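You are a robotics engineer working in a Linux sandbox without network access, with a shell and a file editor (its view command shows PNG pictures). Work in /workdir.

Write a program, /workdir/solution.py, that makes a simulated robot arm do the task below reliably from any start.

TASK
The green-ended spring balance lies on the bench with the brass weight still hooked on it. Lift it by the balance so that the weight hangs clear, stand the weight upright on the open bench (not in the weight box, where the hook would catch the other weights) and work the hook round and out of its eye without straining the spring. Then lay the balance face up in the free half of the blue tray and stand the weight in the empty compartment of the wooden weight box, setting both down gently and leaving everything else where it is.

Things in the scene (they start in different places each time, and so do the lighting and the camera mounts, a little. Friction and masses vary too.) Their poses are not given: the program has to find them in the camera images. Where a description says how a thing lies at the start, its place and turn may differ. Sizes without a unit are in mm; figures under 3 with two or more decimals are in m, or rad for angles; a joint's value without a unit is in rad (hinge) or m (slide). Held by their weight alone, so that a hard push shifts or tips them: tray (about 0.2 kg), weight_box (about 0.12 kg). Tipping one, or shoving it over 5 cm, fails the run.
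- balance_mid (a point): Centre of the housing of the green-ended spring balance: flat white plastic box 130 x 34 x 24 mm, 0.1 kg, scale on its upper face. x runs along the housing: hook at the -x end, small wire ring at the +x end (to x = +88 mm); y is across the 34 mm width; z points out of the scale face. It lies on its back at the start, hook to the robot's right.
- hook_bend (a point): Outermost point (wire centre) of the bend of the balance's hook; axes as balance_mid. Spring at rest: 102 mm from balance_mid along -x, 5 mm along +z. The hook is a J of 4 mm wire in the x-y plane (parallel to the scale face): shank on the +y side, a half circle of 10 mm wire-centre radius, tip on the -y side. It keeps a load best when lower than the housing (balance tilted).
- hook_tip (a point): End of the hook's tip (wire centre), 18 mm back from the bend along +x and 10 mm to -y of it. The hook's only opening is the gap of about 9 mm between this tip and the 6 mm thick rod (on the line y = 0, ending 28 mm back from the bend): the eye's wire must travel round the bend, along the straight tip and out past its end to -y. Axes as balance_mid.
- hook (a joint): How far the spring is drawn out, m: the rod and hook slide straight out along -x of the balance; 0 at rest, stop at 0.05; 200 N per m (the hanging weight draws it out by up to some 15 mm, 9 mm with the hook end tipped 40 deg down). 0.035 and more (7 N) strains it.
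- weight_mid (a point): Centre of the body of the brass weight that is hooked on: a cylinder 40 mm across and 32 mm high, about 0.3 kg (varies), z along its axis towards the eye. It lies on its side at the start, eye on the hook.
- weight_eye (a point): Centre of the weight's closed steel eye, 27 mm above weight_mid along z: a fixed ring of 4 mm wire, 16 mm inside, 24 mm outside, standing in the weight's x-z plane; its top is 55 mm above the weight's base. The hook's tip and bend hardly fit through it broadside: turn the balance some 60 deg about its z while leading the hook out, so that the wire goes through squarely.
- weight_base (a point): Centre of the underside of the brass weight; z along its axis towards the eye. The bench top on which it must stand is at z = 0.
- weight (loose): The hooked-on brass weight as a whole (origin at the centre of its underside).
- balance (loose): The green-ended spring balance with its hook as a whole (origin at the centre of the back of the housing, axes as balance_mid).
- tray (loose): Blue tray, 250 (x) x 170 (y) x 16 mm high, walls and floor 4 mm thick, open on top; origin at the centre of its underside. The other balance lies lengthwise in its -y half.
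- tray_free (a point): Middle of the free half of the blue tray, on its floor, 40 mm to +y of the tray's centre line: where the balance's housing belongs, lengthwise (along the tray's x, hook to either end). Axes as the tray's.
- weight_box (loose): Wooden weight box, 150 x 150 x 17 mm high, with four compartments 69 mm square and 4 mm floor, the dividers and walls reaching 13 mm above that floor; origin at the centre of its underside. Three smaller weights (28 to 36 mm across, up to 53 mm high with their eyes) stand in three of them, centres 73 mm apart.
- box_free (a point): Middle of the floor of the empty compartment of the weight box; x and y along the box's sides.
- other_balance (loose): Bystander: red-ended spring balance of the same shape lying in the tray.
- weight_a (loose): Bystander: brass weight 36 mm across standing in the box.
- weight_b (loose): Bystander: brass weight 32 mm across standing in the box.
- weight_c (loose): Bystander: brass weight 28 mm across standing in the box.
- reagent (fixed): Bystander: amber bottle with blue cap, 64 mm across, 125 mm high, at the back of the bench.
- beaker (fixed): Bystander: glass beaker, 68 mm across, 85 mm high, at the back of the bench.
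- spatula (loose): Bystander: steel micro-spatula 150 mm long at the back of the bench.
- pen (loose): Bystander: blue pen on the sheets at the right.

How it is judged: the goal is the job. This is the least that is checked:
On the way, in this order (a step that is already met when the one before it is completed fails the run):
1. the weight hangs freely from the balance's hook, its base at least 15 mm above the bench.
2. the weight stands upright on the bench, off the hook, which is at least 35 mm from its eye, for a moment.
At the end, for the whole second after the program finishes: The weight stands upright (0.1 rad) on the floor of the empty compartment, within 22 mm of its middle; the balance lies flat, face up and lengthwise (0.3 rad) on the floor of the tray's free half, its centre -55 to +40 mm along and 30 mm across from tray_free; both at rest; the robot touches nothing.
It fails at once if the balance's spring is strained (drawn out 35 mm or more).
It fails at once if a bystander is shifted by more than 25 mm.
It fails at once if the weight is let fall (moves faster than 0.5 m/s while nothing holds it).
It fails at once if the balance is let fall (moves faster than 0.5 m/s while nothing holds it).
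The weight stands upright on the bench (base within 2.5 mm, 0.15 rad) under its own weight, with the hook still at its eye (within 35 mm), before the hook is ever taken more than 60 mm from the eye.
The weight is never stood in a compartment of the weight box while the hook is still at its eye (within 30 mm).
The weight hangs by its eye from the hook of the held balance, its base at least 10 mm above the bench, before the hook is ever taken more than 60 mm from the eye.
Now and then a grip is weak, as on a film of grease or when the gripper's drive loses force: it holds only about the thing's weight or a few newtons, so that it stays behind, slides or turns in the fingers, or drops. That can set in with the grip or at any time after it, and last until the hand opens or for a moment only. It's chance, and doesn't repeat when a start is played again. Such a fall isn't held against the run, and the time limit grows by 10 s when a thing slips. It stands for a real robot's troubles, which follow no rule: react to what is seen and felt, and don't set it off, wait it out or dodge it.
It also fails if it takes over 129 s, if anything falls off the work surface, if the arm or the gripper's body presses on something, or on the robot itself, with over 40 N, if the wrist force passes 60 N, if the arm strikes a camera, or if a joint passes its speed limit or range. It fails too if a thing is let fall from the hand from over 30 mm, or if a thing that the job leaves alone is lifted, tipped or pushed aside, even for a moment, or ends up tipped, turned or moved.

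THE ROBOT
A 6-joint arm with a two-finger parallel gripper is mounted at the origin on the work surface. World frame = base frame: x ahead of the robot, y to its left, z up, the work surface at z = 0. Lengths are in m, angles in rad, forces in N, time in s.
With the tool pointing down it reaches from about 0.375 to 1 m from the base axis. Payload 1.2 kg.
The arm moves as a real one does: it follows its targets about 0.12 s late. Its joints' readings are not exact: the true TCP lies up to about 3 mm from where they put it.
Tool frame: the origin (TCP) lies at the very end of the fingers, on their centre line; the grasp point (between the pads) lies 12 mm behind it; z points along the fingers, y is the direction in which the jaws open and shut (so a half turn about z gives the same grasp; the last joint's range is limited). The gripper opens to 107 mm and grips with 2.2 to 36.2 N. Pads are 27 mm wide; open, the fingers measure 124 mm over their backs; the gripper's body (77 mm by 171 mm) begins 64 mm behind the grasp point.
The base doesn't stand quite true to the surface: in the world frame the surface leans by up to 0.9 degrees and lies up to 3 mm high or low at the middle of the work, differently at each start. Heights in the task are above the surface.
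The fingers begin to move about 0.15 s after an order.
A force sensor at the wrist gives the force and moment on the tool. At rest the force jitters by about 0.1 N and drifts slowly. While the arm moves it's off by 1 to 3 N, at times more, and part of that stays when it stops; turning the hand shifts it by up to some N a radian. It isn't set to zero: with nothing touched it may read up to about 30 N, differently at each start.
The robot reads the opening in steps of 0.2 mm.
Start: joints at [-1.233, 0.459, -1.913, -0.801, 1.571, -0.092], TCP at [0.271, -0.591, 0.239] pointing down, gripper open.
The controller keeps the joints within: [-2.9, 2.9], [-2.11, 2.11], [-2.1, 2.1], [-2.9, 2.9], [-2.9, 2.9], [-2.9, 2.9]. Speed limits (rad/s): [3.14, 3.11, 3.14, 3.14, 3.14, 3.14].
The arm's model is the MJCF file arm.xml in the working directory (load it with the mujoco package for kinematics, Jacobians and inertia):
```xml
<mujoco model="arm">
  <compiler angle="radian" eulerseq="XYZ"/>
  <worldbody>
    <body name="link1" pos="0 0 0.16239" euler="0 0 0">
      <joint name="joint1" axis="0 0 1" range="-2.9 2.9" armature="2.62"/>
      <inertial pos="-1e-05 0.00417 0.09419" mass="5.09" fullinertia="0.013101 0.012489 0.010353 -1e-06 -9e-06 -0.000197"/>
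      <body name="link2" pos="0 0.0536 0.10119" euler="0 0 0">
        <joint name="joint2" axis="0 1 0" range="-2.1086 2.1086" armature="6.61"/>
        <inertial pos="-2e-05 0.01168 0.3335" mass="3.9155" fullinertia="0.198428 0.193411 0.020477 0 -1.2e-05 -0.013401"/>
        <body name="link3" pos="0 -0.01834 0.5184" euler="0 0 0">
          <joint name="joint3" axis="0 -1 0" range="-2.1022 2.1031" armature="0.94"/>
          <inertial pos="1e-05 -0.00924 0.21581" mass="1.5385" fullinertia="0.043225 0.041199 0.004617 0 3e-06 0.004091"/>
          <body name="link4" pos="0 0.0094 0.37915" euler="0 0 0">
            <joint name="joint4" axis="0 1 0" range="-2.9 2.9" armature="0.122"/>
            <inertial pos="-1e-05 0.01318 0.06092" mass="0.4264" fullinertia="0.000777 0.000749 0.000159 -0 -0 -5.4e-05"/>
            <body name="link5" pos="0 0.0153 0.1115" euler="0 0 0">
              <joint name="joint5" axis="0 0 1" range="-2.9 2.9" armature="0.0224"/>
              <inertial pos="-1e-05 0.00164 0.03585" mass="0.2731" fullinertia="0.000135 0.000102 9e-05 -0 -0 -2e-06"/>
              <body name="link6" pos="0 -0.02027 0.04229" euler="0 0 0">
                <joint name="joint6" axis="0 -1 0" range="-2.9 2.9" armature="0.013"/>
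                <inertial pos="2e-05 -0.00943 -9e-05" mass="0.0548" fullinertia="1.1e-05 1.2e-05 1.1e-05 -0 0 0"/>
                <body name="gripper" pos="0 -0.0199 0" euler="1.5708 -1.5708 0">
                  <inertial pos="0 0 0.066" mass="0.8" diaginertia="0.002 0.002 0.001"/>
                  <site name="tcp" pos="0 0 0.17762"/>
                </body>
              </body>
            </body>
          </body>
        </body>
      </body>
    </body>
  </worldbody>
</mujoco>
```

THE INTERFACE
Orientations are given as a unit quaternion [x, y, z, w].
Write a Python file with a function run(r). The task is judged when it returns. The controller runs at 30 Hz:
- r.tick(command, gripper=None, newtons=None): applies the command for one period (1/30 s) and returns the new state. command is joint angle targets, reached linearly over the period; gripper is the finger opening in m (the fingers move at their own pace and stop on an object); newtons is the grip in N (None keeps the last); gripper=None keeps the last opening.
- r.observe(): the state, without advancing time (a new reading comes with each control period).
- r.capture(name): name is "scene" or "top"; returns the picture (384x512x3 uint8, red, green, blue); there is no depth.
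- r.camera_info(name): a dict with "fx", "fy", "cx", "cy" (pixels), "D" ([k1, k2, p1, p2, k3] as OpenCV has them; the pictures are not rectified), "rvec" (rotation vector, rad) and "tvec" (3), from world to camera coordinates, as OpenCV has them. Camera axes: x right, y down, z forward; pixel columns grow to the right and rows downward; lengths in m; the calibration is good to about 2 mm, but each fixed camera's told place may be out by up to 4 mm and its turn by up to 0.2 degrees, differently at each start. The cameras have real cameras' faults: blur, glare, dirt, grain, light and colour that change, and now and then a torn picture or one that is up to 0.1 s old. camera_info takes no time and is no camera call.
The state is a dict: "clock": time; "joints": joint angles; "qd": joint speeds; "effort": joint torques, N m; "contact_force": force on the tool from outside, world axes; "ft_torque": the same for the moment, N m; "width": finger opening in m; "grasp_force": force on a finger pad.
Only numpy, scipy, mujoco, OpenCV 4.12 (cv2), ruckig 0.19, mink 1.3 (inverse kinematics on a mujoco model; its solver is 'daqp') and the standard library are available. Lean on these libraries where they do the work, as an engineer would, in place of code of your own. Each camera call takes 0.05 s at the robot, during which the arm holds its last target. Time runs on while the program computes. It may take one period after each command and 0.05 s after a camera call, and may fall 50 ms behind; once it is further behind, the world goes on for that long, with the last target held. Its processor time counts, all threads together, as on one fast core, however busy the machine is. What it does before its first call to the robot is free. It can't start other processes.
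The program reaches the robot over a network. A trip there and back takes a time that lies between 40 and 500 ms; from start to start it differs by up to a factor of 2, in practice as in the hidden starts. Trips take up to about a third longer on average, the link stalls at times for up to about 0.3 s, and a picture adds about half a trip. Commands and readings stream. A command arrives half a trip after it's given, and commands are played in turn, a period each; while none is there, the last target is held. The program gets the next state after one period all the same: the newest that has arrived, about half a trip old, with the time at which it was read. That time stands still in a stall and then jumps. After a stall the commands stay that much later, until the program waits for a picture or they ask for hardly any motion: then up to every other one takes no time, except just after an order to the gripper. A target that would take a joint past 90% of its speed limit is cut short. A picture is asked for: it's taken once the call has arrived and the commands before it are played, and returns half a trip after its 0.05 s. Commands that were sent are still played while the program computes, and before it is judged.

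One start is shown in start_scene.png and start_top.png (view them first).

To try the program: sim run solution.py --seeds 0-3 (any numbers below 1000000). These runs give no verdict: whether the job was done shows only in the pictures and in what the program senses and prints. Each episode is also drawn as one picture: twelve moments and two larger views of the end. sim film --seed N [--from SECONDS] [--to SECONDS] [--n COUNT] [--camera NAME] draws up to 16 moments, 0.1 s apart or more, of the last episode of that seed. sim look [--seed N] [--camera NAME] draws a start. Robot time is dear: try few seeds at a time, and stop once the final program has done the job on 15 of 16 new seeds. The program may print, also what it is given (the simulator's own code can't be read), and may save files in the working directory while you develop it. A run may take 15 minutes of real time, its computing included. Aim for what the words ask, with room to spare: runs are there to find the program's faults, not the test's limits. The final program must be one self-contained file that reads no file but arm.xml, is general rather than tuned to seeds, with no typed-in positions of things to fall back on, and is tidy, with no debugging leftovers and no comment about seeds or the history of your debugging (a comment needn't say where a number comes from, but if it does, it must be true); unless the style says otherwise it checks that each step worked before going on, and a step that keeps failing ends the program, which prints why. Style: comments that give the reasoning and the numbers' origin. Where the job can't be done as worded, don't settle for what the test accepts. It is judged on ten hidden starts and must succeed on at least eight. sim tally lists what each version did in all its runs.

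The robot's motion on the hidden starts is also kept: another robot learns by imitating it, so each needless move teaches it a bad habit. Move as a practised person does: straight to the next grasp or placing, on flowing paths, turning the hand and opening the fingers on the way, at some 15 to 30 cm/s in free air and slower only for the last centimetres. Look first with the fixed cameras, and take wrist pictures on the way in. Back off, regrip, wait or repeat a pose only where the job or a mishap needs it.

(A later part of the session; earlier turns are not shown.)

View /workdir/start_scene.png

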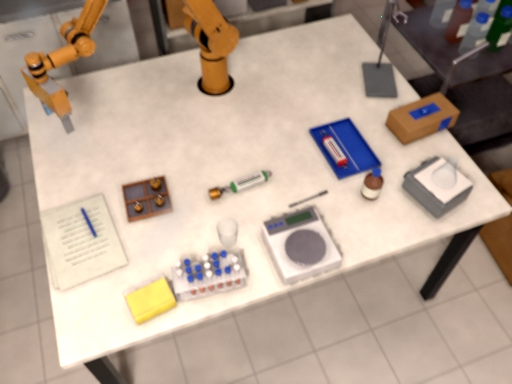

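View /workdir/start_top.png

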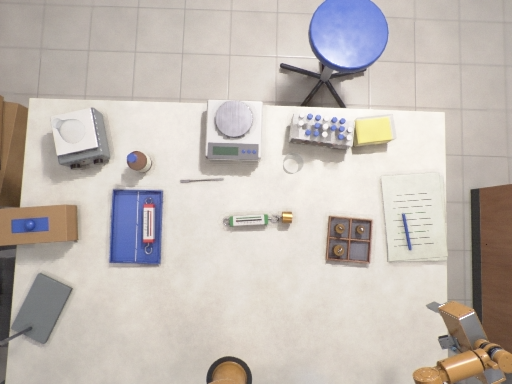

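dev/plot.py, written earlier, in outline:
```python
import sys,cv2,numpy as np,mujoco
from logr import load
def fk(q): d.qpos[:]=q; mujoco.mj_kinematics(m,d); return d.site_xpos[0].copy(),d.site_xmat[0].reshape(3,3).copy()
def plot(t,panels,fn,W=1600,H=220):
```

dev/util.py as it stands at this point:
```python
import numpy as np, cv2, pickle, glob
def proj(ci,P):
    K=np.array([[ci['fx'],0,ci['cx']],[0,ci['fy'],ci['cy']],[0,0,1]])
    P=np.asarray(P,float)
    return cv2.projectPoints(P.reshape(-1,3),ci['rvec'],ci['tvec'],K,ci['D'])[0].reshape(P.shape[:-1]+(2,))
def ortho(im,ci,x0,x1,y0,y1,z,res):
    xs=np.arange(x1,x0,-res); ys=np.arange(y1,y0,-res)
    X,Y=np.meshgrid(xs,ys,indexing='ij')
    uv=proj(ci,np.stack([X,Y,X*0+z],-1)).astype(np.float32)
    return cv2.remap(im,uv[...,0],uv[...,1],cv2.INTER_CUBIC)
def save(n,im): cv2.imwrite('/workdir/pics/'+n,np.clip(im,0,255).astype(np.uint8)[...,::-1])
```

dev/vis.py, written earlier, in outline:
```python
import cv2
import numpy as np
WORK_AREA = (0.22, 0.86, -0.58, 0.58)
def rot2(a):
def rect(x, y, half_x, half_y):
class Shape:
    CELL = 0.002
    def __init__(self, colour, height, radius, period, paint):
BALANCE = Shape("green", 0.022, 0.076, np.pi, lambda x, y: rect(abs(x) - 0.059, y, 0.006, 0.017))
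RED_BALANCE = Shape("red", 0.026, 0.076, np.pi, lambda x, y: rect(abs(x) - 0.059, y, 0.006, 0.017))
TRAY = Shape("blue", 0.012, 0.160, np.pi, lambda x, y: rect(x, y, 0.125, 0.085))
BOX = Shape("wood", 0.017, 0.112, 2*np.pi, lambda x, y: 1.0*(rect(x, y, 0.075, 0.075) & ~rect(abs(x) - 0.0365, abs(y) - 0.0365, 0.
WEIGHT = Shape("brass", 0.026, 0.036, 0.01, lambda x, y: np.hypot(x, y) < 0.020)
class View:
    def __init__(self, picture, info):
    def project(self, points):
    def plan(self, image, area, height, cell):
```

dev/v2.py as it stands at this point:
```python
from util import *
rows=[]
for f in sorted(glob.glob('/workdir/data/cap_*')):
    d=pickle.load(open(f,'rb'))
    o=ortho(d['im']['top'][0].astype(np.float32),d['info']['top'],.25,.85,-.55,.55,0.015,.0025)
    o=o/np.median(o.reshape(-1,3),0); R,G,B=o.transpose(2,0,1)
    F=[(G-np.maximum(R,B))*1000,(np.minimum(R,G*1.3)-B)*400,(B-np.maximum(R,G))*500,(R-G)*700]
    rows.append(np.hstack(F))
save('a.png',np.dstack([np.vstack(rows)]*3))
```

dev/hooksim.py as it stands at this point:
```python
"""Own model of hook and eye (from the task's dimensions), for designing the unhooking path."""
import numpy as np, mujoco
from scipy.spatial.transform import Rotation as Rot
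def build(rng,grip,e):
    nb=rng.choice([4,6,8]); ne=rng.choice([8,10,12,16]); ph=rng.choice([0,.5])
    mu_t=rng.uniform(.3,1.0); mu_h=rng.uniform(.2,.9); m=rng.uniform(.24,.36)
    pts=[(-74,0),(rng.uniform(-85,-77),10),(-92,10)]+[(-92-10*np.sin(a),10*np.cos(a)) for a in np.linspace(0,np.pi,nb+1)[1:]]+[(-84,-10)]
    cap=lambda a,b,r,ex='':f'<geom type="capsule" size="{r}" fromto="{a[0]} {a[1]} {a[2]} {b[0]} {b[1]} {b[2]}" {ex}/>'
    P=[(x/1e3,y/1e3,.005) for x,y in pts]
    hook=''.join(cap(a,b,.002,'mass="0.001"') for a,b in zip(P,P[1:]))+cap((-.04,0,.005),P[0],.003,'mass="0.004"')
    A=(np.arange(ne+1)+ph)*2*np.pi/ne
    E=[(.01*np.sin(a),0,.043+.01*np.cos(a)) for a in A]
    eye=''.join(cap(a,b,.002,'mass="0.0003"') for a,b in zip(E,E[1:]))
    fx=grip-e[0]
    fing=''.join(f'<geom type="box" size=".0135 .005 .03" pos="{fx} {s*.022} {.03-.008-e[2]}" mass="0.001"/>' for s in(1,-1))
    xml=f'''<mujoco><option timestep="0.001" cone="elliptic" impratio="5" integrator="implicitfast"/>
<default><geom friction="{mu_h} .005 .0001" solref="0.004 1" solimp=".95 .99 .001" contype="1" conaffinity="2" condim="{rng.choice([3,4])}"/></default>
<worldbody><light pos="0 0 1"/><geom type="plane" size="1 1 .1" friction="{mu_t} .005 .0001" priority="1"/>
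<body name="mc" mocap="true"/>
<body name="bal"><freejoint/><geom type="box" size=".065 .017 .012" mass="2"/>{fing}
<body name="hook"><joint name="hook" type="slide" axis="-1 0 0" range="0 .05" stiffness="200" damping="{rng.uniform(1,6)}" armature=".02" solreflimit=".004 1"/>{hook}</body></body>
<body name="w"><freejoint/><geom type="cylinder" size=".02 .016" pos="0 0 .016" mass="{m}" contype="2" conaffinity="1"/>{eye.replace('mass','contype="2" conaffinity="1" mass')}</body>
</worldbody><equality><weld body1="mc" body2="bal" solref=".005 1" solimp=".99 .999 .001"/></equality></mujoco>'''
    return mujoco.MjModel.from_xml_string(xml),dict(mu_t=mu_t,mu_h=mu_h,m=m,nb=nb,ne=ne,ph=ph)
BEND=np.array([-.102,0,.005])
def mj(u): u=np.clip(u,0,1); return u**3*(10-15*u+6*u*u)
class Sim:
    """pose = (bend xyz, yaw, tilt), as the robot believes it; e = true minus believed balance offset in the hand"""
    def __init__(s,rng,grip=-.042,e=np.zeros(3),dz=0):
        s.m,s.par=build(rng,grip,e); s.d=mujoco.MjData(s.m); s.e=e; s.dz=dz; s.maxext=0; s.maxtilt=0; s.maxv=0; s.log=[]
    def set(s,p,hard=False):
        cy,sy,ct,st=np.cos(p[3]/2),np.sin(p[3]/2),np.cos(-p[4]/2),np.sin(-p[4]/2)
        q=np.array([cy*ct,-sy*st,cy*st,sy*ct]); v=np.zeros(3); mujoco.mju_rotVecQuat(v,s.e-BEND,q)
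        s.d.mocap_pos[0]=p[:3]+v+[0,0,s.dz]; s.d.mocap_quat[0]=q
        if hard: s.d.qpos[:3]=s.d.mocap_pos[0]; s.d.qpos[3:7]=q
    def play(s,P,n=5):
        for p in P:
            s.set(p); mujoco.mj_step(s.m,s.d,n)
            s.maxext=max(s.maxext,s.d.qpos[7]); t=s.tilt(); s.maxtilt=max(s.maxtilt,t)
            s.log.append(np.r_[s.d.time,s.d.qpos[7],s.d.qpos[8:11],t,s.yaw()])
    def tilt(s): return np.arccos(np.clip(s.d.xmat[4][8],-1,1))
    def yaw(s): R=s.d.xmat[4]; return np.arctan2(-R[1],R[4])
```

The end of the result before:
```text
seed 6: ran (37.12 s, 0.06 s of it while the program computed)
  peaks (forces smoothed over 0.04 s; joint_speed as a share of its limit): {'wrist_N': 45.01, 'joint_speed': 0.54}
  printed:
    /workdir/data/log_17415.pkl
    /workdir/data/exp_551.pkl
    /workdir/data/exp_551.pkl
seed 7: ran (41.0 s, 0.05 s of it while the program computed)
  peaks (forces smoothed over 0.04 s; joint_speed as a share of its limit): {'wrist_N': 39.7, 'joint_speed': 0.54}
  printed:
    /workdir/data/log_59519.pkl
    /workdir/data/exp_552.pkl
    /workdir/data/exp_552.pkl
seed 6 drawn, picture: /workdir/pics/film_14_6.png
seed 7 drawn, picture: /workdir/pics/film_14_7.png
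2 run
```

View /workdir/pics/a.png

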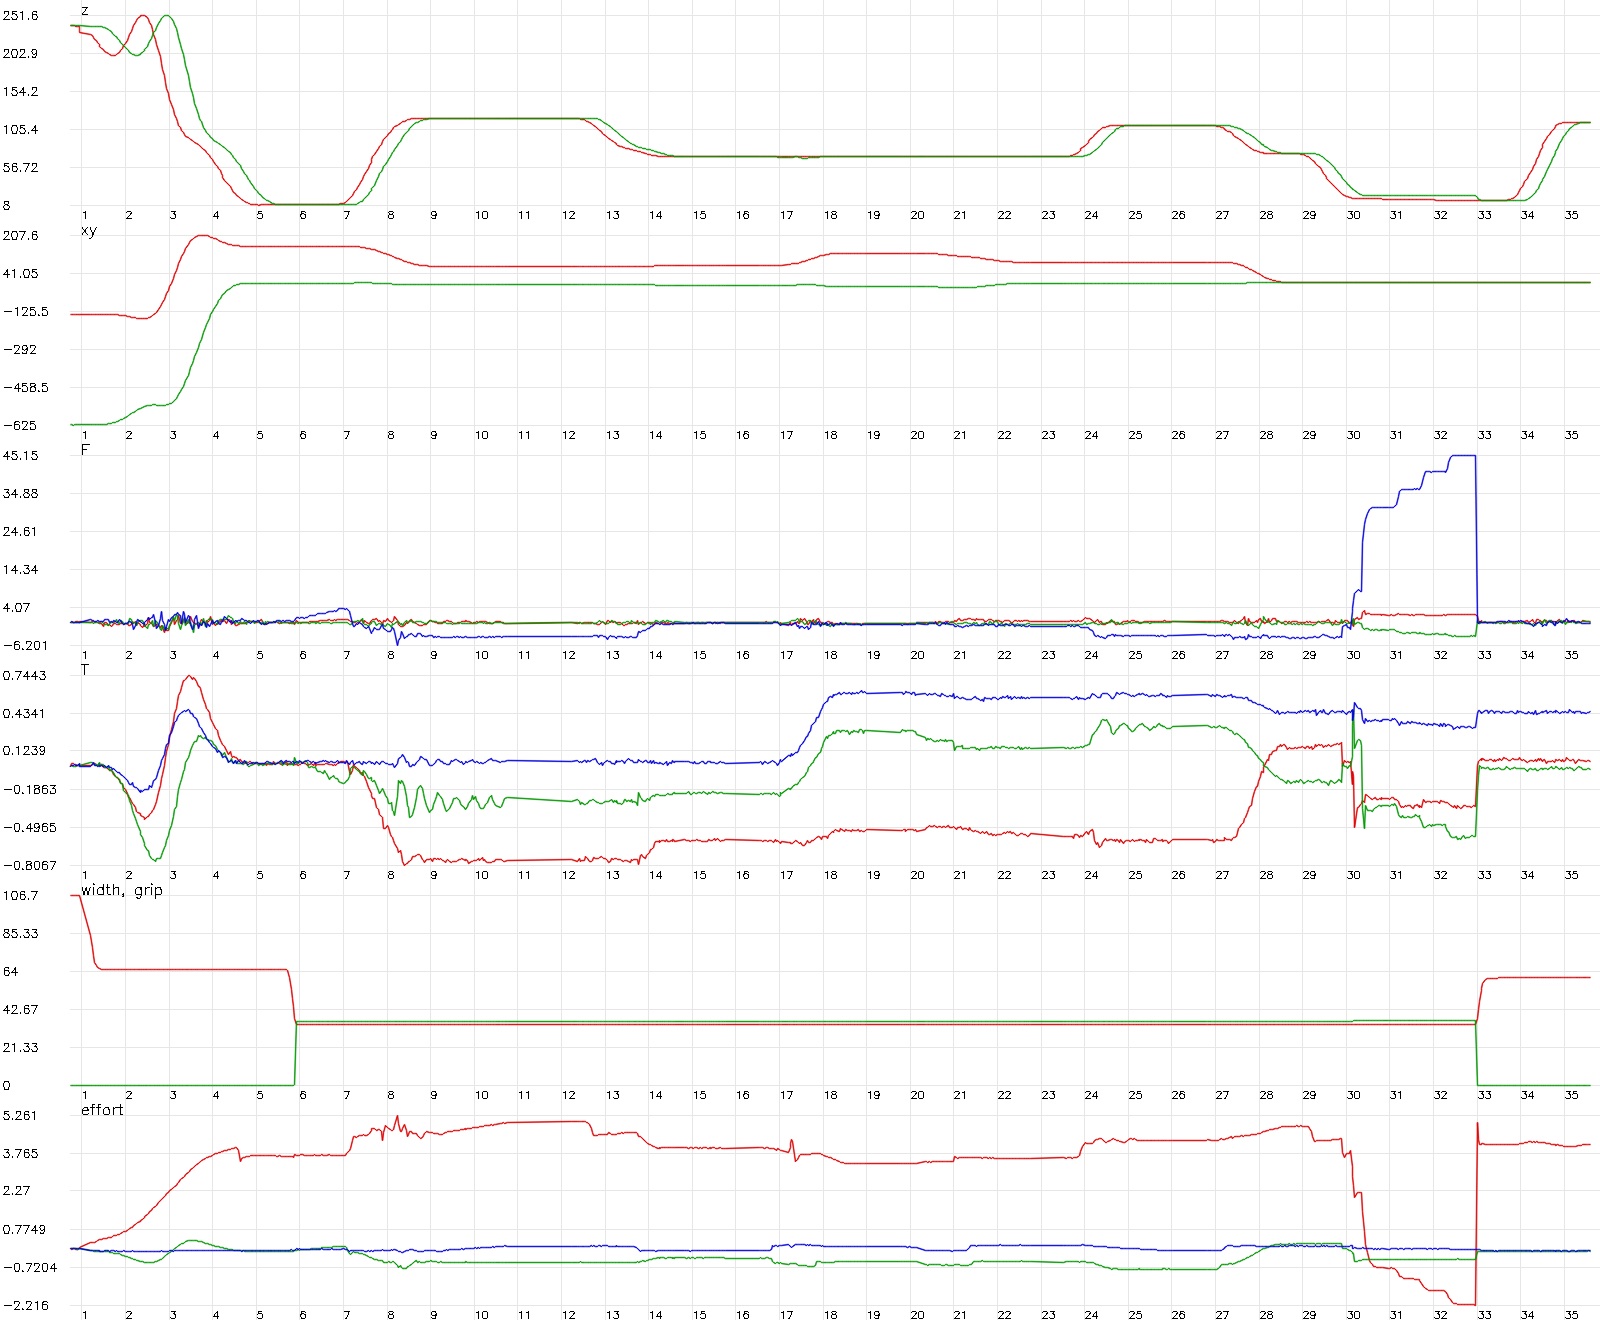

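```bash
cd /workdir/dev; cat > p2.py <<'E'
from plot import *
import pickle
from util import *
for k,(fn,ex) in enumerate((('17415','551'),('59519','552'))):
    S=series(f'../data/log_{fn}.pkl'); t=S['clock']; m=(t>4.5)&(t<29.5)
    Tt=np.einsum('nji,nj->ni',S['R'],S['ft_torque']); 
    i0=np.argmax(m)+10
    plot(t[m],[('z',S['p'][m,2]),('F',(S['contact_force']-S['contact_force'][i0-5:i0+5].mean(0))[m]),('Ttool',(Tt-Tt[i0-5:i0+5].mean(0))[m])],f'p{k}.png',H=280)
    d=pickle.load(open(f'../data/exp_{ex}.pkl','rb')); rows={'top':[],'scene':[]}
    for tag,n,im,s,p in d['pics'][4:]:
        u,v=proj(d['info'][n],p[:3]).astype(int); rows[n].append(cv2.resize(im[v-45:v+35,u-45:u+35],None,fx=4,fy=4,interpolation=cv2.INTER_CUBIC))
    save(f'q{k}.png',np.vstack([np.hstack(r) for r in rows.values()]))
cv2.imwrite('../pics/a.png',np.vstack([cv2.imread(f'../pics/p{k}.png') for k in(0,1)]))
cv2.imwrite('../pics/b.png',np.vstack([cv2.imread(f'../pics/q{k}.png') for k in(0,1)]))
E
python p2.py
```

View /workdir/pics/a.png

View /workdir/pics/b.png

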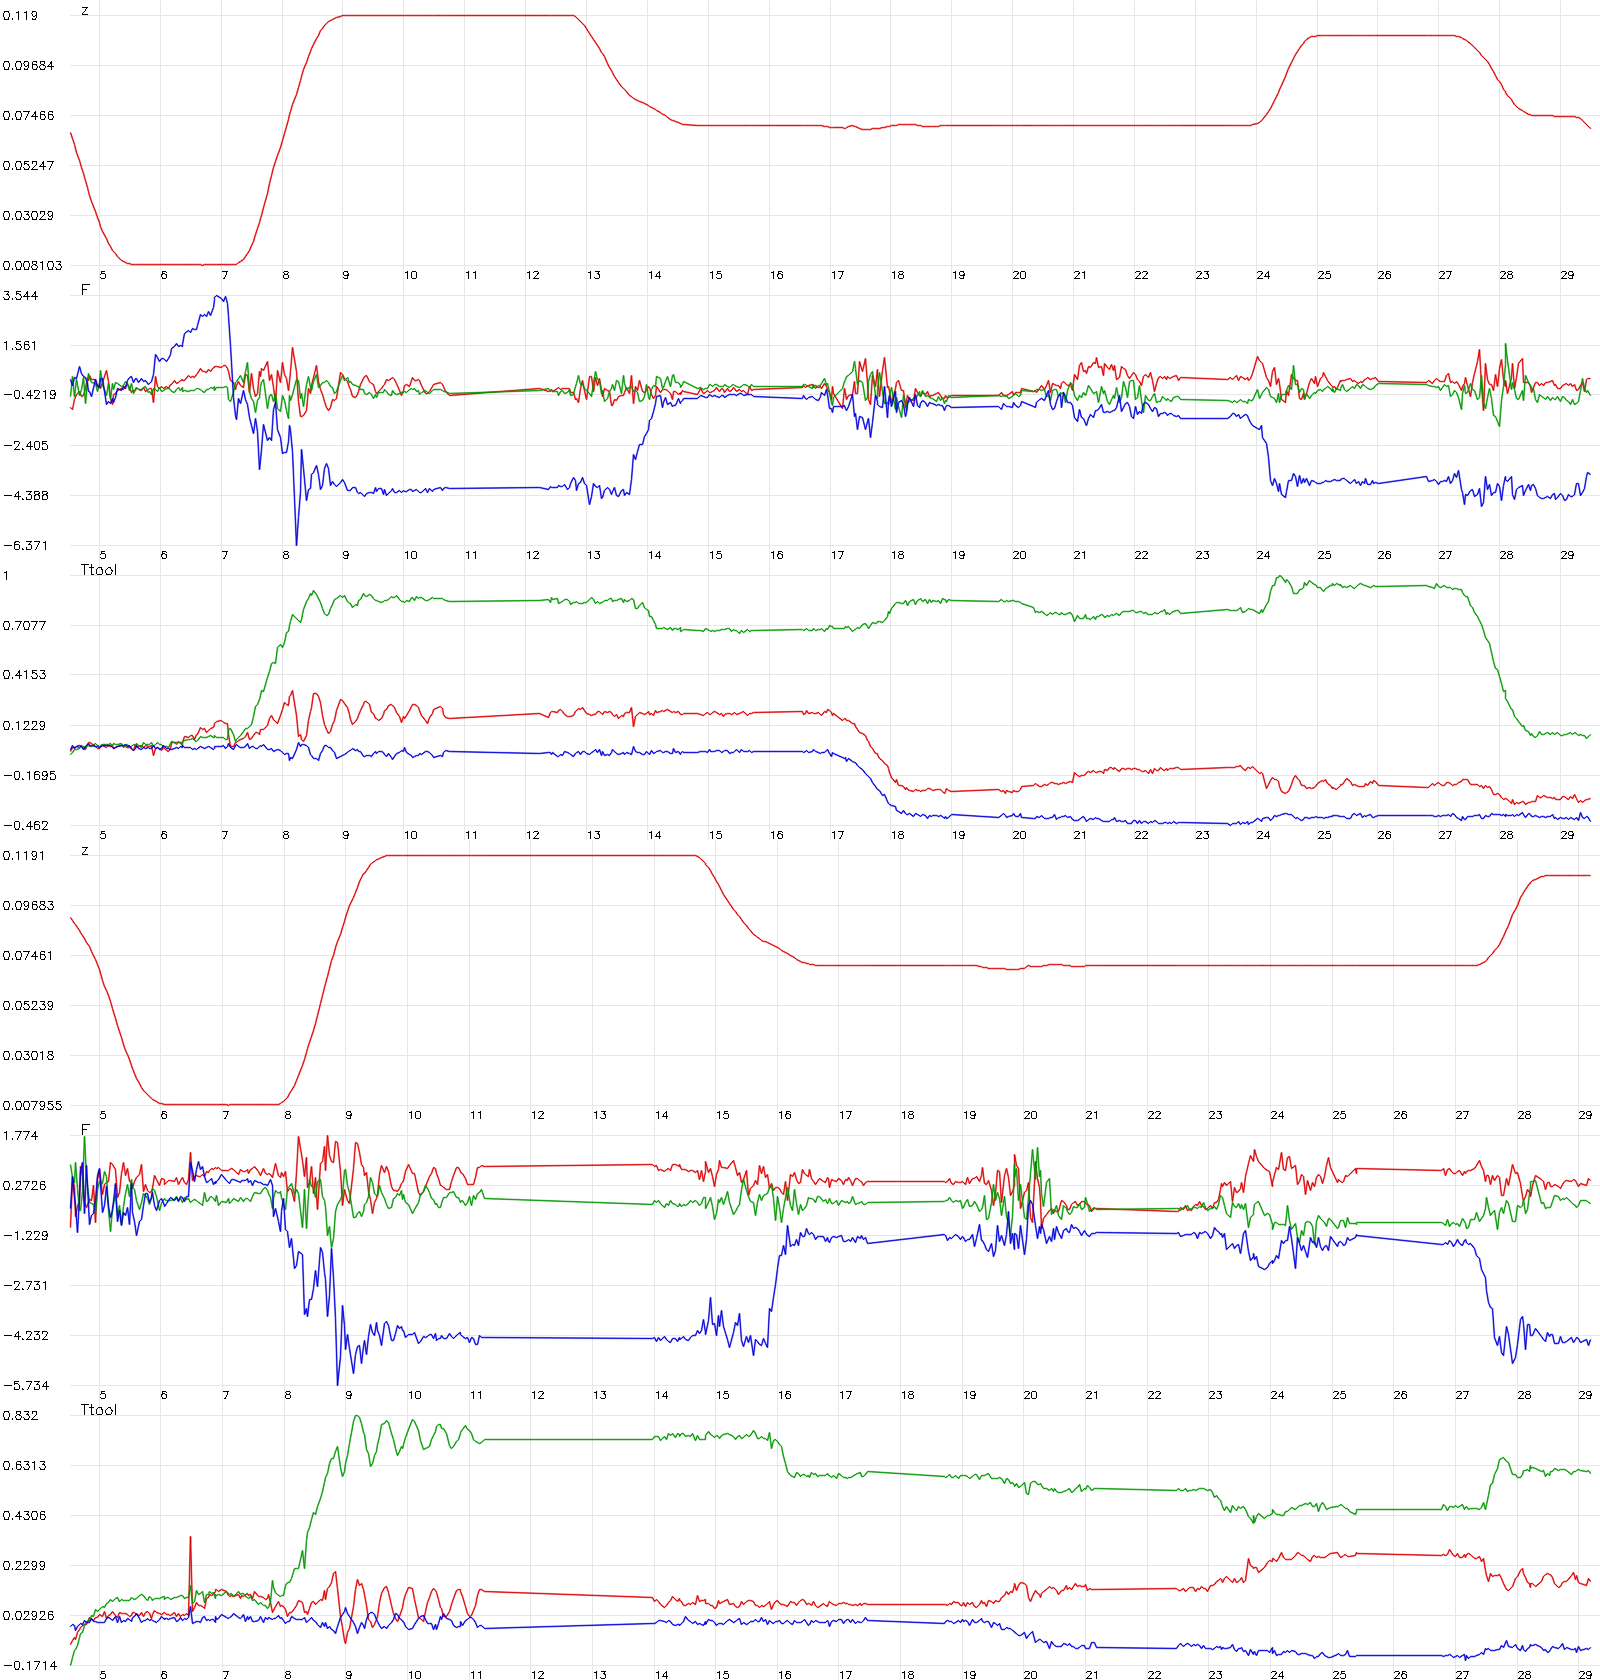

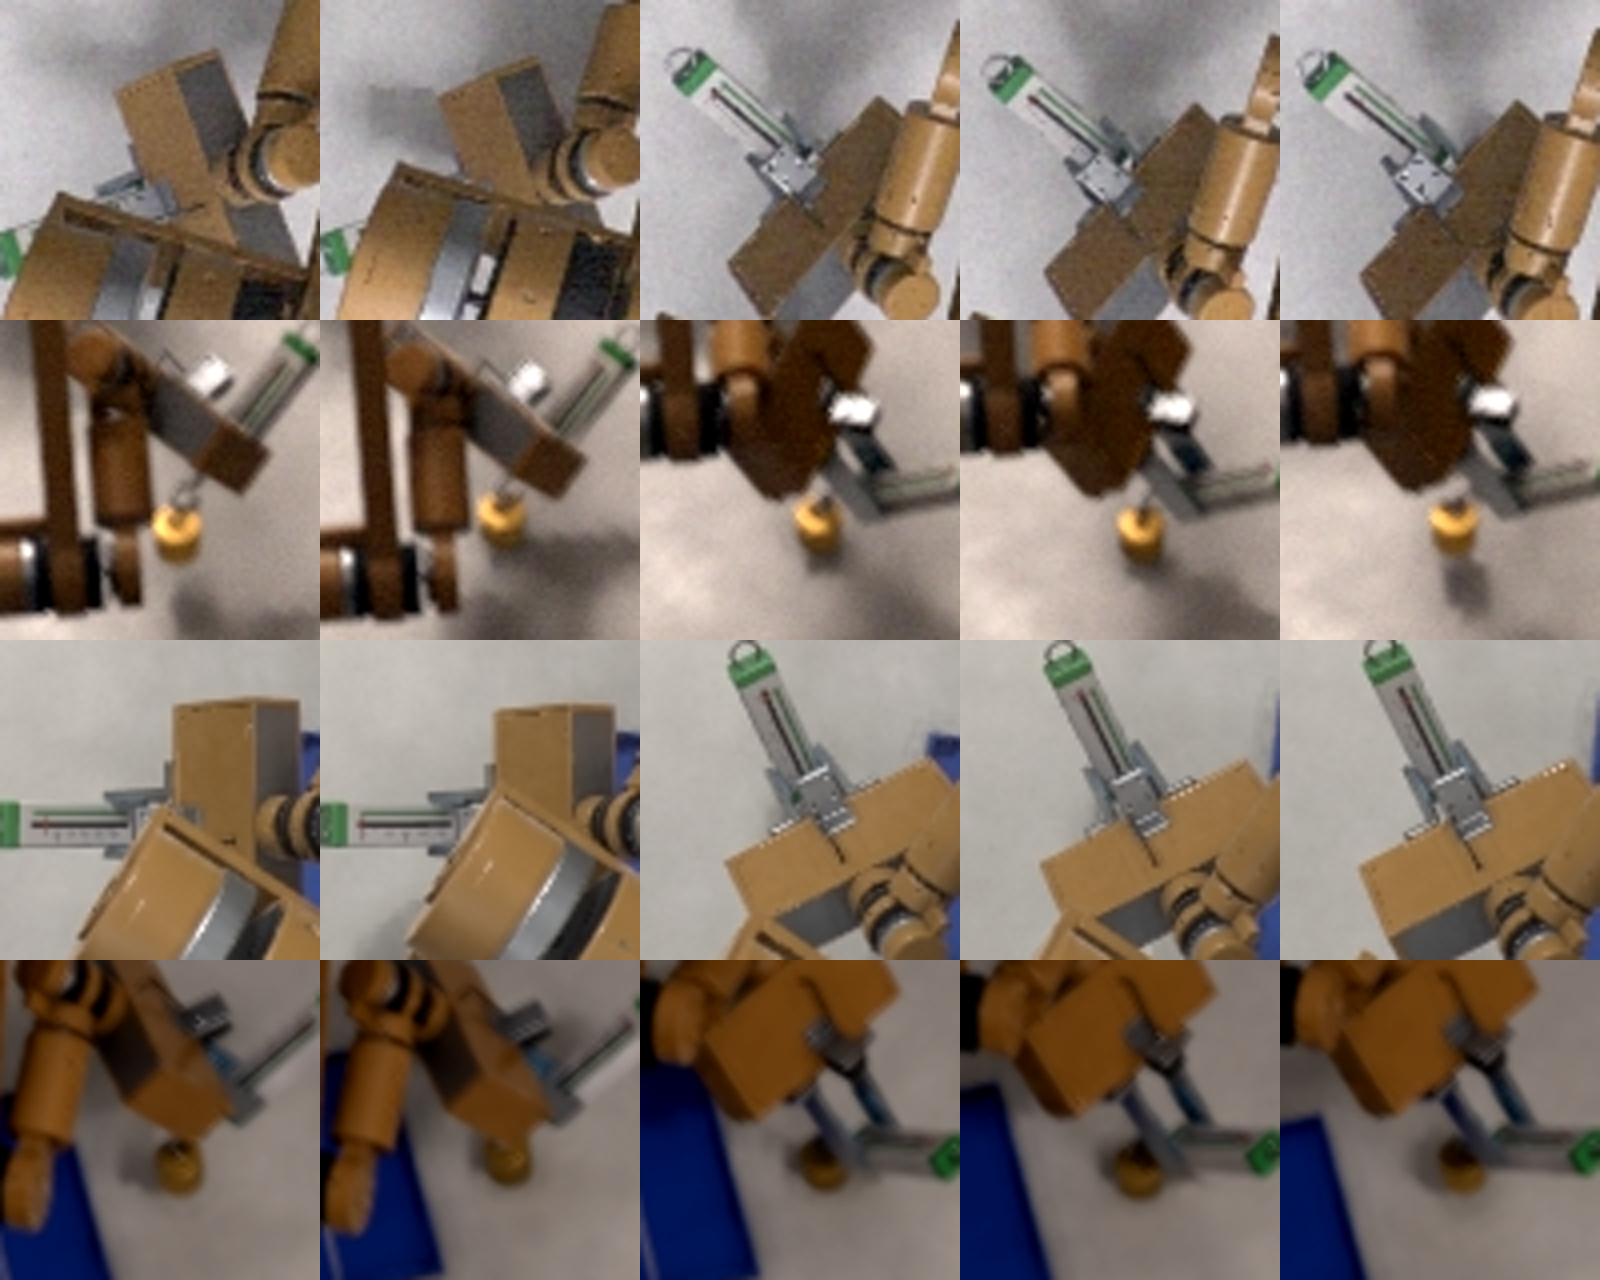

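```bash
cd /workdir/dev; cat > v4.py <<'E'
from util import *
from vis import *
acc=[];acc2=[]
for f in sorted(glob.glob('/workdir/data/cap_*')):
    d=pickle.load(open(f,'rb')); im=np.mean(d['im']['top'],0).astype(np.float32)
    v=View(im,d['info']['top'])
    for sh,A,z in((RED_BALANCE,acc,.021),(BALANCE,acc2,.017)):
        x,y,a,_=v.find(sh); a=(a+np.pi/2)%np.pi-np.pi/2 if sh is RED_BALANCE else a%np.pi
        X,Y=np.meshgrid(np.arange(-.16,.1,.0002),np.arange(.04,-.04,-.0002)); P=np.dstack([X,Y])@rot2(a).T+[x,y]
        uv=proj(d['info']['top'],np.dstack([P,X*0+z])).astype(np.float32); A.append(cv2.remap(im,uv[...,0],uv[...,1],cv2.INTER_CUBIC))
o=np.vstack([np.mean(acc,0),np.mean(acc2,0)])
for x in(-102,-92,-84,-74,-65,-53,53,65): o[::4,int((x+160)*5)]=0
save('a.png',o)
E
python v4.py
cat > opt.py <<'E'
from hooksim import *
from scipy.interpolate import PchipInterpolator
import multiprocessing as mp, sys, pickle
np.set_printoptions(precision=1,suppress=True,linewidth=200)
GRIP=-.040
def case(k,sc=1):
    rng=np.random.default_rng(k)
    e=np.array([np.clip(rng.normal(0,.004*sc),-.009,.009),rng.normal(0,.0007),np.clip(rng.normal(0,.003*sc),-.006,.006)])
    s=Sim(rng,GRIP,e); s.m.opt.timestep=.002; s.tw=np.radians(np.clip(rng.normal(0,18*sc),-45,45)); s.off=rng.normal(0,.002,2)*[1,.6]; s.h=rng.normal(0,.0012); return s
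C={}
def traj(x):
    # x: tilt0, then waypoints (cx,cy,dz,psi,tilt): eye centre relative to the bend, horizontal, in the turned frame
    W=np.vstack([[0,0,0,0,x[0]],x[1:].reshape(-1,5)]); W=np.vstack([W,W[-1]+[-5,-15,35,0,0]])
    t=np.array([0,1.1,1.8,2.5,3.1,3.7]); W=PchipInterpolator(t,W)(np.arange(0,3.7,.01)); W=np.vstack([W,np.repeat(W[-1:],30,0)])
    y=-np.radians(W[:,3]); c,s=np.cos(y),np.sin(y)
    return np.c_[-(c*W[:,0]-s*W[:,1])/1e3,-(s*W[:,0]+c*W[:,1])/1e3,.043+W[:,2]/1e3,y,np.radians(W[:,4])]
def ep(a):
    x,k,sc=a
    s=case(k,sc); P=traj(x); th=P[0,4]
    ex=s.e[0]*np.cos(th)-s.e[2]*np.sin(th); ez=s.e[0]*np.sin(th)+s.e[2]*np.cos(th); s.dz=-ez+s.h
    s.set(P[0],True); p0=np.array([ex,s.e[1],0])+np.r_[np.clip(s.off,-.003,.003),0]; s.d.qpos[8:11]=p0; s.d.qpos[11:15]=[np.cos(s.tw/2),0,0,np.sin(s.tw/2)]
    s.play(P); L=np.array(s.log); ok=s.d.qpos[10]<.003 and s.tilt()<.15 and L[:,4].max()<.012
    return ok,np.degrees(s.maxtilt),np.linalg.norm(s.d.qpos[8:10]-p0[:2])*1e3,s.maxext*1e3,s.e[0]*1e3,s.e[2]*1e3,np.degrees(s.tw),s.par['mu_t'],s.par['mu_h']
def cost(R): R=np.array(R,float); return (1-R[:,0]).mean()*100+np.minimum(R[:,1],45).mean()*.6+np.minimum(R[:,2],40).mean()*.25+R[:,3].mean()*.5
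x0=np.array([35, 4,-8,0,65,35, 14,-13,0,75,35, 19,-20,0,75,35, 16,-34,5,75,35.])
sg=np.array([5]+[3,3,1.5,10,5]*4,float)
if __name__=='__main__':
  with mp.Pool(4) as pool:
    mu=x0; Cv=np.diag(sg**2); rng=np.random.default_rng(0); N=40;K=32
    for g in range(int(sys.argv[1])):
        X=np.vstack([mu,rng.multivariate_normal(mu,Cv,N-1)]); X[:,0::5]=np.clip(X[:,0::5],15,45)
        R=pool.map(ep,[(x,g*1000+k,1) for x in X for k in range(K)],16); R=np.array(R,float).reshape(N,K,-1); c=np.array([cost(r) for r in R])
        E=X[np.argsort(c)[:10]]; D=E-mu; Cv=.88*Cv+.12*D.T@D/10; mu=mu+.8*D.mean(0)
        print(g,c[0].round(1),np.median(c).round(1),R[0,:,:4].mean(0)*[100,1,1,1],mu,flush=True); pickle.dump(mu,open('mu.pkl','wb'))
E
time OMP_NUM_THREADS=1 python opt.py 40
```

View /workdir/pics/a.png

```text
0 127.2 124.6 [ 0.  20.1 47.5 10.4] [ 35.9   2.4  -6.9   0.4  61.5  32.3  14.  -12.   -0.8  74.5  32.2  20.2 -20.1  -0.4  68.9  32.3  16.6 -33.1   4.8  74.3  33.6]
1 88.8 85.5 [31.2 15.8 32.2  7.1] [ 34.4   1.7  -7.6   0.6  62.3  34.9  14.1 -11.7  -0.8  80.1  30.   20.7 -20.7  -1.   68.   30.6  17.5 -33.7   4.4  76.4  31.3]
2 82.1 69.3 [34.4 11.1 29.   6.2] [ 33.8  -0.2  -5.8   0.4  57.7  33.9  14.4 -10.7  -2.3  83.7  26.2  21.6 -20.9  -1.5  68.7  27.8  17.6 -34.    4.7  75.7  32. ]
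3 24.8 25.1 [81.2  4.4  9.6  2.4] [ 34.6  -1.1  -6.2   0.2  55.3  34.4  14.2 -11.3  -2.8  83.   24.3  22.6 -20.6  -2.4  63.4  25.4  17.1 -33.8   5.   75.5  31.4]
4 6.7 9.7 [96.9  2.7  3.9  2. ] [ 34.3  -0.5  -5.8  -0.2  54.2  34.1  14.3 -12.4  -3.7  82.8  20.7  23.  -21.7  -2.6  62.7  25.5  17.7 -31.8   5.2  74.9  31.3]
5 2.1 11.2 [100.    1.4   1.8   1.6] [ 32.6  -0.6  -6.5  -0.8  51.8  34.5  13.1 -12.2  -4.1  87.4  17.9  24.7 -23.2  -2.8  60.5  25.4  17.8 -31.3   5.2  73.9  30.6]
6 2.8 8.0 [100.    2.2   3.    1.4] [ 31.4  -0.1  -6.5  -0.6  53.6  35.1  13.5 -11.7  -4.3  87.   18.3  25.8 -22.9  -3.2  65.3  25.4  17.4 -31.4   5.1  72.9  31.2]
7 3.7 7.2 [100.    2.9   3.8   2. ] [ 31.6  -0.   -5.3  -0.8  51.8  33.2  14.8 -11.2  -4.7  88.6  18.6  25.1 -22.5  -3.4  65.5  24.7  18.4 -32.6   4.5  71.1  33.1]
8 2.3 3.3 [100.    1.3   2.8   1.6] [ 29.3   1.9  -6.4  -0.6  52.8  33.6  14.5 -11.2  -4.4  85.   19.9  24.6 -22.2  -3.7  67.   26.5  18.4 -31.8   4.6  70.9  33.3]
9 1.9 2.7 [100.    1.5   2.    1. ] [ 28.    2.2  -6.3  -0.6  49.9  34.6  14.  -11.3  -4.5  85.4  20.8  23.4 -22.1  -3.7  65.3  26.5  19.5 -33.2   4.2  71.9  34.5]
10 1.4 2.4 [100.    1.2   1.3   0.6] [ 29.3   3.1  -6.3  -1.2  46.6  34.8  14.7 -10.7  -4.8  82.8  21.8  23.3 -22.5  -3.4  64.7  28.5  19.3 -33.2   4.4  71.9  34.2]
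11 1.7 2.6 [100.    1.6   1.4   0.7] [ 30.4   3.9  -6.2  -1.7  48.7  33.8  14.8 -10.1  -5.3  79.2  22.3  23.2 -22.4  -3.5  64.3  28.7  19.5 -33.    4.6  73.2  34.1]
12 1.8 5.9 [100.    1.8   1.8   0.6] [ 29.8   3.7  -5.8  -1.5  47.2  34.4  15.6 -10.3  -5.   80.8  22.3  23.4 -22.3  -3.4  68.3  27.2  20.2 -31.5   4.9  72.5  34.6]
13 1.0 4.3 [100.    0.7   1.    0.6] [ 27.8   3.7  -6.1  -1.3  45.3  35.7  15.9  -9.8  -5.2  82.8  21.1  23.8 -22.1  -3.1  70.3  28.5  20.2 -32.    4.4  73.7  35.6]
14 2.0 3.5 [100.    1.4   3.1   0.8] [ 27.4   3.8  -5.   -1.4  46.1  35.8  15.6 -10.6  -5.6  83.5  21.6  24.4 -21.1  -3.1  69.   26.6  20.7 -32.1   3.7  73.7  36.1]
15 9.3 10.0 [93.8  2.6  3.9  1.1] [ 25.5   3.9  -5.1  -1.4  49.   36.8  15.  -10.4  -6.1  82.2  21.1  25.7 -21.8  -2.9  71.8  27.7  20.7 -31.8   4.3  73.5  36.5]
16 2.2 3.1 [100.    2.3   2.1   0.5] [ 26.5   4.   -5.   -1.2  48.1  35.   15.9 -10.6  -6.4  80.5  20.1  25.  -21.8  -2.6  73.5  26.6  22.3 -31.9   4.4  73.1  36.2]
17 2.1 3.2 [100.    2.    2.2   0.7] [ 25.7   4.7  -5.9  -1.3  50.2  35.5  16.9 -11.2  -6.   81.2  20.2  25.5 -22.1  -2.7  74.   26.5  22.7 -31.3   3.9  73.9  35.7]
18 5.9 5.9 [96.9  2.6  3.7  0.8] [ 25.6   4.8  -6.   -1.9  49.6  35.4  16.8 -11.7  -6.   81.6  19.2  26.5 -22.5  -3.   72.5  29.2  22.3 -30.6   4.6  73.   34.9]
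19 1.1 2.0 [100.    1.1   0.8   0.5] [ 26.6   5.1  -6.2  -2.   50.9  35.3  16.  -11.8  -5.9  79.6  19.7  26.6 -22.   -2.9  73.2  31.6  21.8 -31.4   5.   71.   35.2]
20 1.5 2.7 [100.    1.5   1.7   0.5] [ 27.6   5.5  -5.2  -1.8  52.1  35.1  15.  -11.4  -5.7  77.1  19.1  26.3 -21.8  -2.8  71.2  29.9  22.9 -30.7   4.9  72.3  33.7]
21 1.6 2.3 [100.    1.8   1.1   0.5] [ 29.4   5.7  -6.5  -1.7  55.4  34.1  14.5 -11.7  -5.6  77.1  21.3  25.2 -22.1  -3.1  66.   30.   23.1 -31.3   4.5  74.1  35.1]
22 1.5 2.9 [100.    1.6   0.9   0.6] [ 27.9   5.4  -7.1  -1.9  55.1  37.3  13.8 -11.2  -5.3  78.   21.3  26.  -22.1  -3.9  69.2  30.   24.  -30.9   4.4  73.9  35.3]
23 4.8 2.2 [96.9  1.3  2.2  0.7] [ 26.9   5.1  -6.5  -1.7  53.4  36.3  15.1 -11.4  -5.4  78.9  21.3  26.1 -21.7  -3.3  68.6  28.4  23.8 -31.2   3.9  75.6  35.9]
24 2.2 2.6 [100.    2.1   2.3   0.6] [ 28.8   5.   -7.2  -1.4  50.7  34.1  14.1 -10.9  -5.5  73.9  21.2  25.7 -22.5  -3.7  67.7  27.7  23.8 -30.8   3.4  71.6  35.5]
25 2.4 5.8 [100.    2.3   2.4   0.9] [ 29.4   5.5  -8.1  -1.4  47.7  32.8  15.  -12.1  -5.9  70.9  21.1  25.  -22.3  -4.2  69.9  26.8  24.3 -30.4   3.1  67.7  37.8]
26 2.1 3.1 [100.    2.3   1.8   0.6] [ 28.2   6.1  -7.9  -1.6  51.2  33.4  16.7 -12.8  -5.8  72.9  22.3  24.9 -21.6  -4.3  72.8  26.4  24.6 -29.6   2.7  67.5  38.9]
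27 1.9 2.2 [100.    2.2   1.3   0.6] [ 28.5   5.4  -7.2  -1.4  45.8  33.2  16.4 -12.1  -5.8  72.4  21.2  25.4 -22.2  -4.4  72.   27.6  24.2 -29.8   2.9  66.2  37.8]
28 1.5 2.1 [100.    1.3   1.6   0.7] [ 28.5   5.5  -6.6  -1.9  46.3  34.6  16.  -12.4  -6.1  71.4  21.2  25.  -21.1  -4.1  73.4  26.5  24.9 -30.1   3.1  64.2  38.8]
29 5.6 5.7 [96.9  2.3  2.6  0.9] [ 27.5   6.   -6.   -2.   49.7  36.1  16.1 -14.   -5.6  68.7  21.2  25.3 -19.5  -4.1  74.8  24.8  26.  -29.9   2.6  65.   39.3]
30 1.5 2.2 [100.    1.5   1.3   0.6] [ 26.7   5.7  -6.2  -1.8  49.1  35.8  16.7 -13.6  -5.5  67.6  20.8  25.3 -19.8  -3.7  75.4  24.4  25.6 -28.8   2.5  68.5  39. ]
31 1.6 2.9 [100.    1.6   1.5   0.5] [ 25.6   5.7  -6.4  -1.9  51.8  37.1  17.5 -13.2  -5.2  70.8  21.5  25.5 -19.7  -3.9  77.3  23.4  25.5 -28.    2.4  70.7  38.6]
32 5.6 2.7 [96.9  2.5  2.3  0.8] [ 25.5   6.1  -6.5  -2.3  54.2  38.4  16.5 -12.8  -5.3  69.7  21.5  25.5 -19.3  -4.3  77.   24.6  25.8 -27.9   2.5  70.   37.2]
33 1.5 2.1 [100.    1.6   1.2   0.5] [ 25.2   5.1  -6.   -2.   49.3  37.1  16.3 -13.   -5.1  68.9  20.5  25.3 -20.4  -4.3  75.5  24.6  25.4 -28.8   2.3  69.5  36.8]
34 1.4 1.7 [100.    1.5   0.9   0.5] [ 27.    4.8  -6.3  -1.5  49.   35.3  16.5 -13.4  -5.1  67.8  21.   24.4 -20.7  -3.6  70.5  23.7  24.8 -29.    2.5  71.4  37.6]
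35 1.6 2.2 [100.    1.6   1.4   0.7] [ 28.2   4.7  -6.7  -1.3  48.   33.5  16.7 -13.5  -5.   67.3  20.9  24.6 -19.8  -3.7  73.9  24.   24.1 -30.2   2.6  69.8  37.5]
36 1.6 5.2 [100.    1.3   2.    0.5] [ 26.7   4.6  -6.7  -1.6  49.   33.9  16.9 -13.9  -5.3  71.4  21.   24.3 -20.6  -3.4  68.5  24.6  24.4 -30.6   2.8  69.   39.3]
37 1.9 2.1 [100.    2.    1.6   0.5] [ 25.6   4.8  -7.4  -1.8  48.8  34.8  17.3 -14.4  -5.   68.2  20.3  24.1 -20.   -3.3  67.4  23.7  24.3 -30.5   2.5  68.1  39.6]
38 1.8 2.2 [100.    2.    1.3   0.5] [ 25.1   5.   -7.5  -1.7  50.6  33.7  18.2 -13.9  -5.   70.7  20.5  24.1 -20.6  -3.7  67.7  23.8  24.8 -30.4   2.2  67.5  39.5]
39 1.0 1.3 [100.    0.8   1.1   0.5] [ 26.4   5.2  -7.5  -1.9  49.3  32.6  17.7 -13.9  -5.1  66.9  20.5  23.5 -20.2  -3.4  68.   23.5  25.2 -30.    2.4  68.6  38.9]

real	8m12.114s
user	32m7.026s
sys	0m4.011s
```

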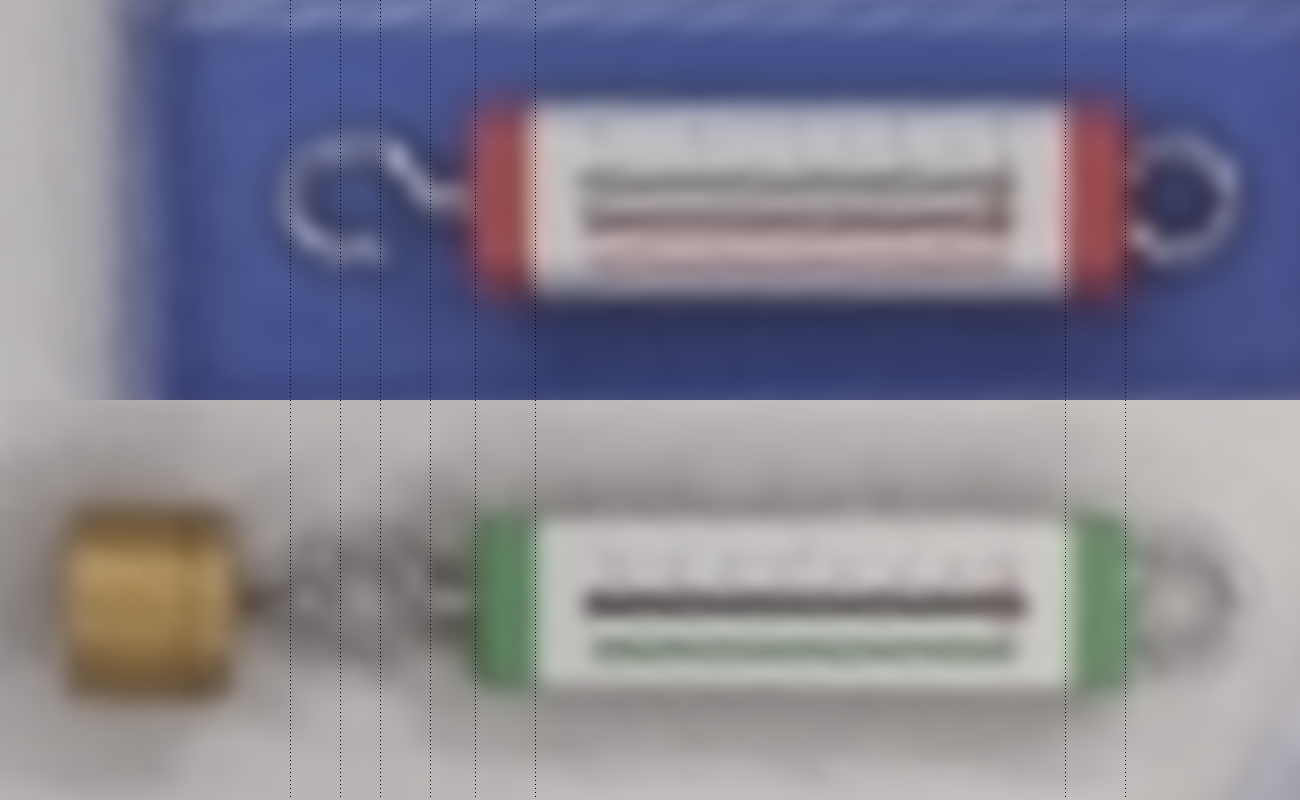

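```bash
cd /workdir/dev; sed -i 's/rng.uniform(-85,-77)/rng.uniform(-85,-82)/' hooksim.py; sed -i 's/s.h=rng.normal(0,.0012)/s.h=rng.normal(0,.0013*sc)/' opt.py; cat > ev.py <<'E'
from opt import *
def mk(th,W): return np.r_[th,np.array([[*w,th] for w in W]).ravel()].astype(float)
A=[(5,-7,-2,50),(17,-13,-4,70),(24,-20,-3,70),(25,-30,2,70)]
B=[(5,-7,-1,50),(17,-13,-3,70),(24,-20,-2,70),(25,-31,2,70)]
C_=[(4,-7,-1,50),(15,-13,-3,70),(22,-20,-3,70),(23,-31,2,70)]
D=[(5,-7,-2,45),(17,-13,-4,62),(24,-20,-3,62),(25,-30,2,62)]
V={'opt':pickle.load(open('mu.pkl','rb')),'A20':mk(20,A),'A25':mk(25,A),'A30':mk(30,A),'A35':mk(35,A),'B25':mk(25,B),'C25':mk(25,C_),'D25':mk(25,D),'B30':mk(30,B)}
with mp.Pool(4) as pool:
  for n,x in V.items():
    for sc in(1,1.7):
        R=np.array(pool.map(ep,[(x,90000+k,sc) for k in range(300)],10),float)
        f=R[R[:,0]==0]
        print(n,sc,R[:,:4].mean(0)*[100,1,1,1],'max',R[:,1:4].max(0),'fail mean e,ez,tw',f[:,4:7].mean(0) if len(f) else '',flush=True)
E
OMP_NUM_THREADS=1 python ev.py
```

```text
opt 1 [99.   1.9  2.   0.7] max [22.  55.6 12.8] fail mean e,ez,tw [-2.3 -0.8  1.7]
opt 1.7 [96.3  3.1  4.1  1.1] max [28.5 68.8 13. ] fail mean e,ez,tw [ 1.3  1.2 -7.6]
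A20 1 [99.3  2.   1.6  0.5] max [32.  46.2  5.6] fail mean e,ez,tw [-3.   1.2  6.3]
A20 1.7 [94.7  3.   4.4  0.9] max [29.3 55.5  8.1] fail mean e,ez,tw [ 1.5  0.3 -8. ]
A25 1 [98.   2.2  2.2  0.7] max [31.9 48.9 10.1] fail mean e,ez,tw [ 0.9 -0.6  5.3]
A25 1.7 [89.7  3.6  6.5  1.4] max [27.1 56.   9.9] fail mean e,ez,tw [ 2.   0.9 -0.4]
A30 1 [93.   2.7  4.7  1.2] max [19.7 57.8 11.1] fail mean e,ez,tw [0.2 1.4 5. ]
A30 1.7 [83.   4.7  9.7  2.2] max [28.1 65.3 11.6] fail mean e,ez,tw [0.1 0.7 3.4]
A35 1 [81.   5.1 10.2  2.6] max [29.9 62.  13.4] fail mean e,ez,tw [0.4 0.5 2.9]
A35 1.7 [70.3  7.2 17.2  3.7] max [ 92.8 497.2  13.9] fail mean e,ez,tw [0.1 0.4 3.5]
B25 1 [93.7  2.7  4.4  1. ] max [20.5 52.9 10.3] fail mean e,ez,tw [0.9 1.1 5.3]
B25 1.7 [83.3  4.5  9.3  1.8] max [28.1 64.2 10.7] fail mean e,ez,tw [1.1 0.8 2.9]
C25 1 [92.3  2.8  4.9  1.1] max [23.7 50.6  9.9] fail mean e,ez,tw [-0.2  0.1 11.6]
C25 1.7 [84.   4.4  8.9  1.9] max [26.8 63.  10.5] fail mean e,ez,tw [0.6 0.7 3.5]
D25 1 [99.   2.   1.9  0.6] max [36.7 49.8  6.7] fail mean e,ez,tw [-0.4  0.7  1.4]
D25 1.7 [91.   3.6  5.9  1.3] max [27.  54.4 10.1] fail mean e,ez,tw [ 2.5  0.7 -4.9]
B30 1 [80.3  4.8 10.4  2.4] max [29.4 58.9 13.1] fail mean e,ez,tw [0.7 0.6 1.2]
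B30 1.7 [71.3  6.6 14.8  3.3] max [31.5 64.8 13.2] fail mean e,ez,tw [0.5 0.3 3.1]
```

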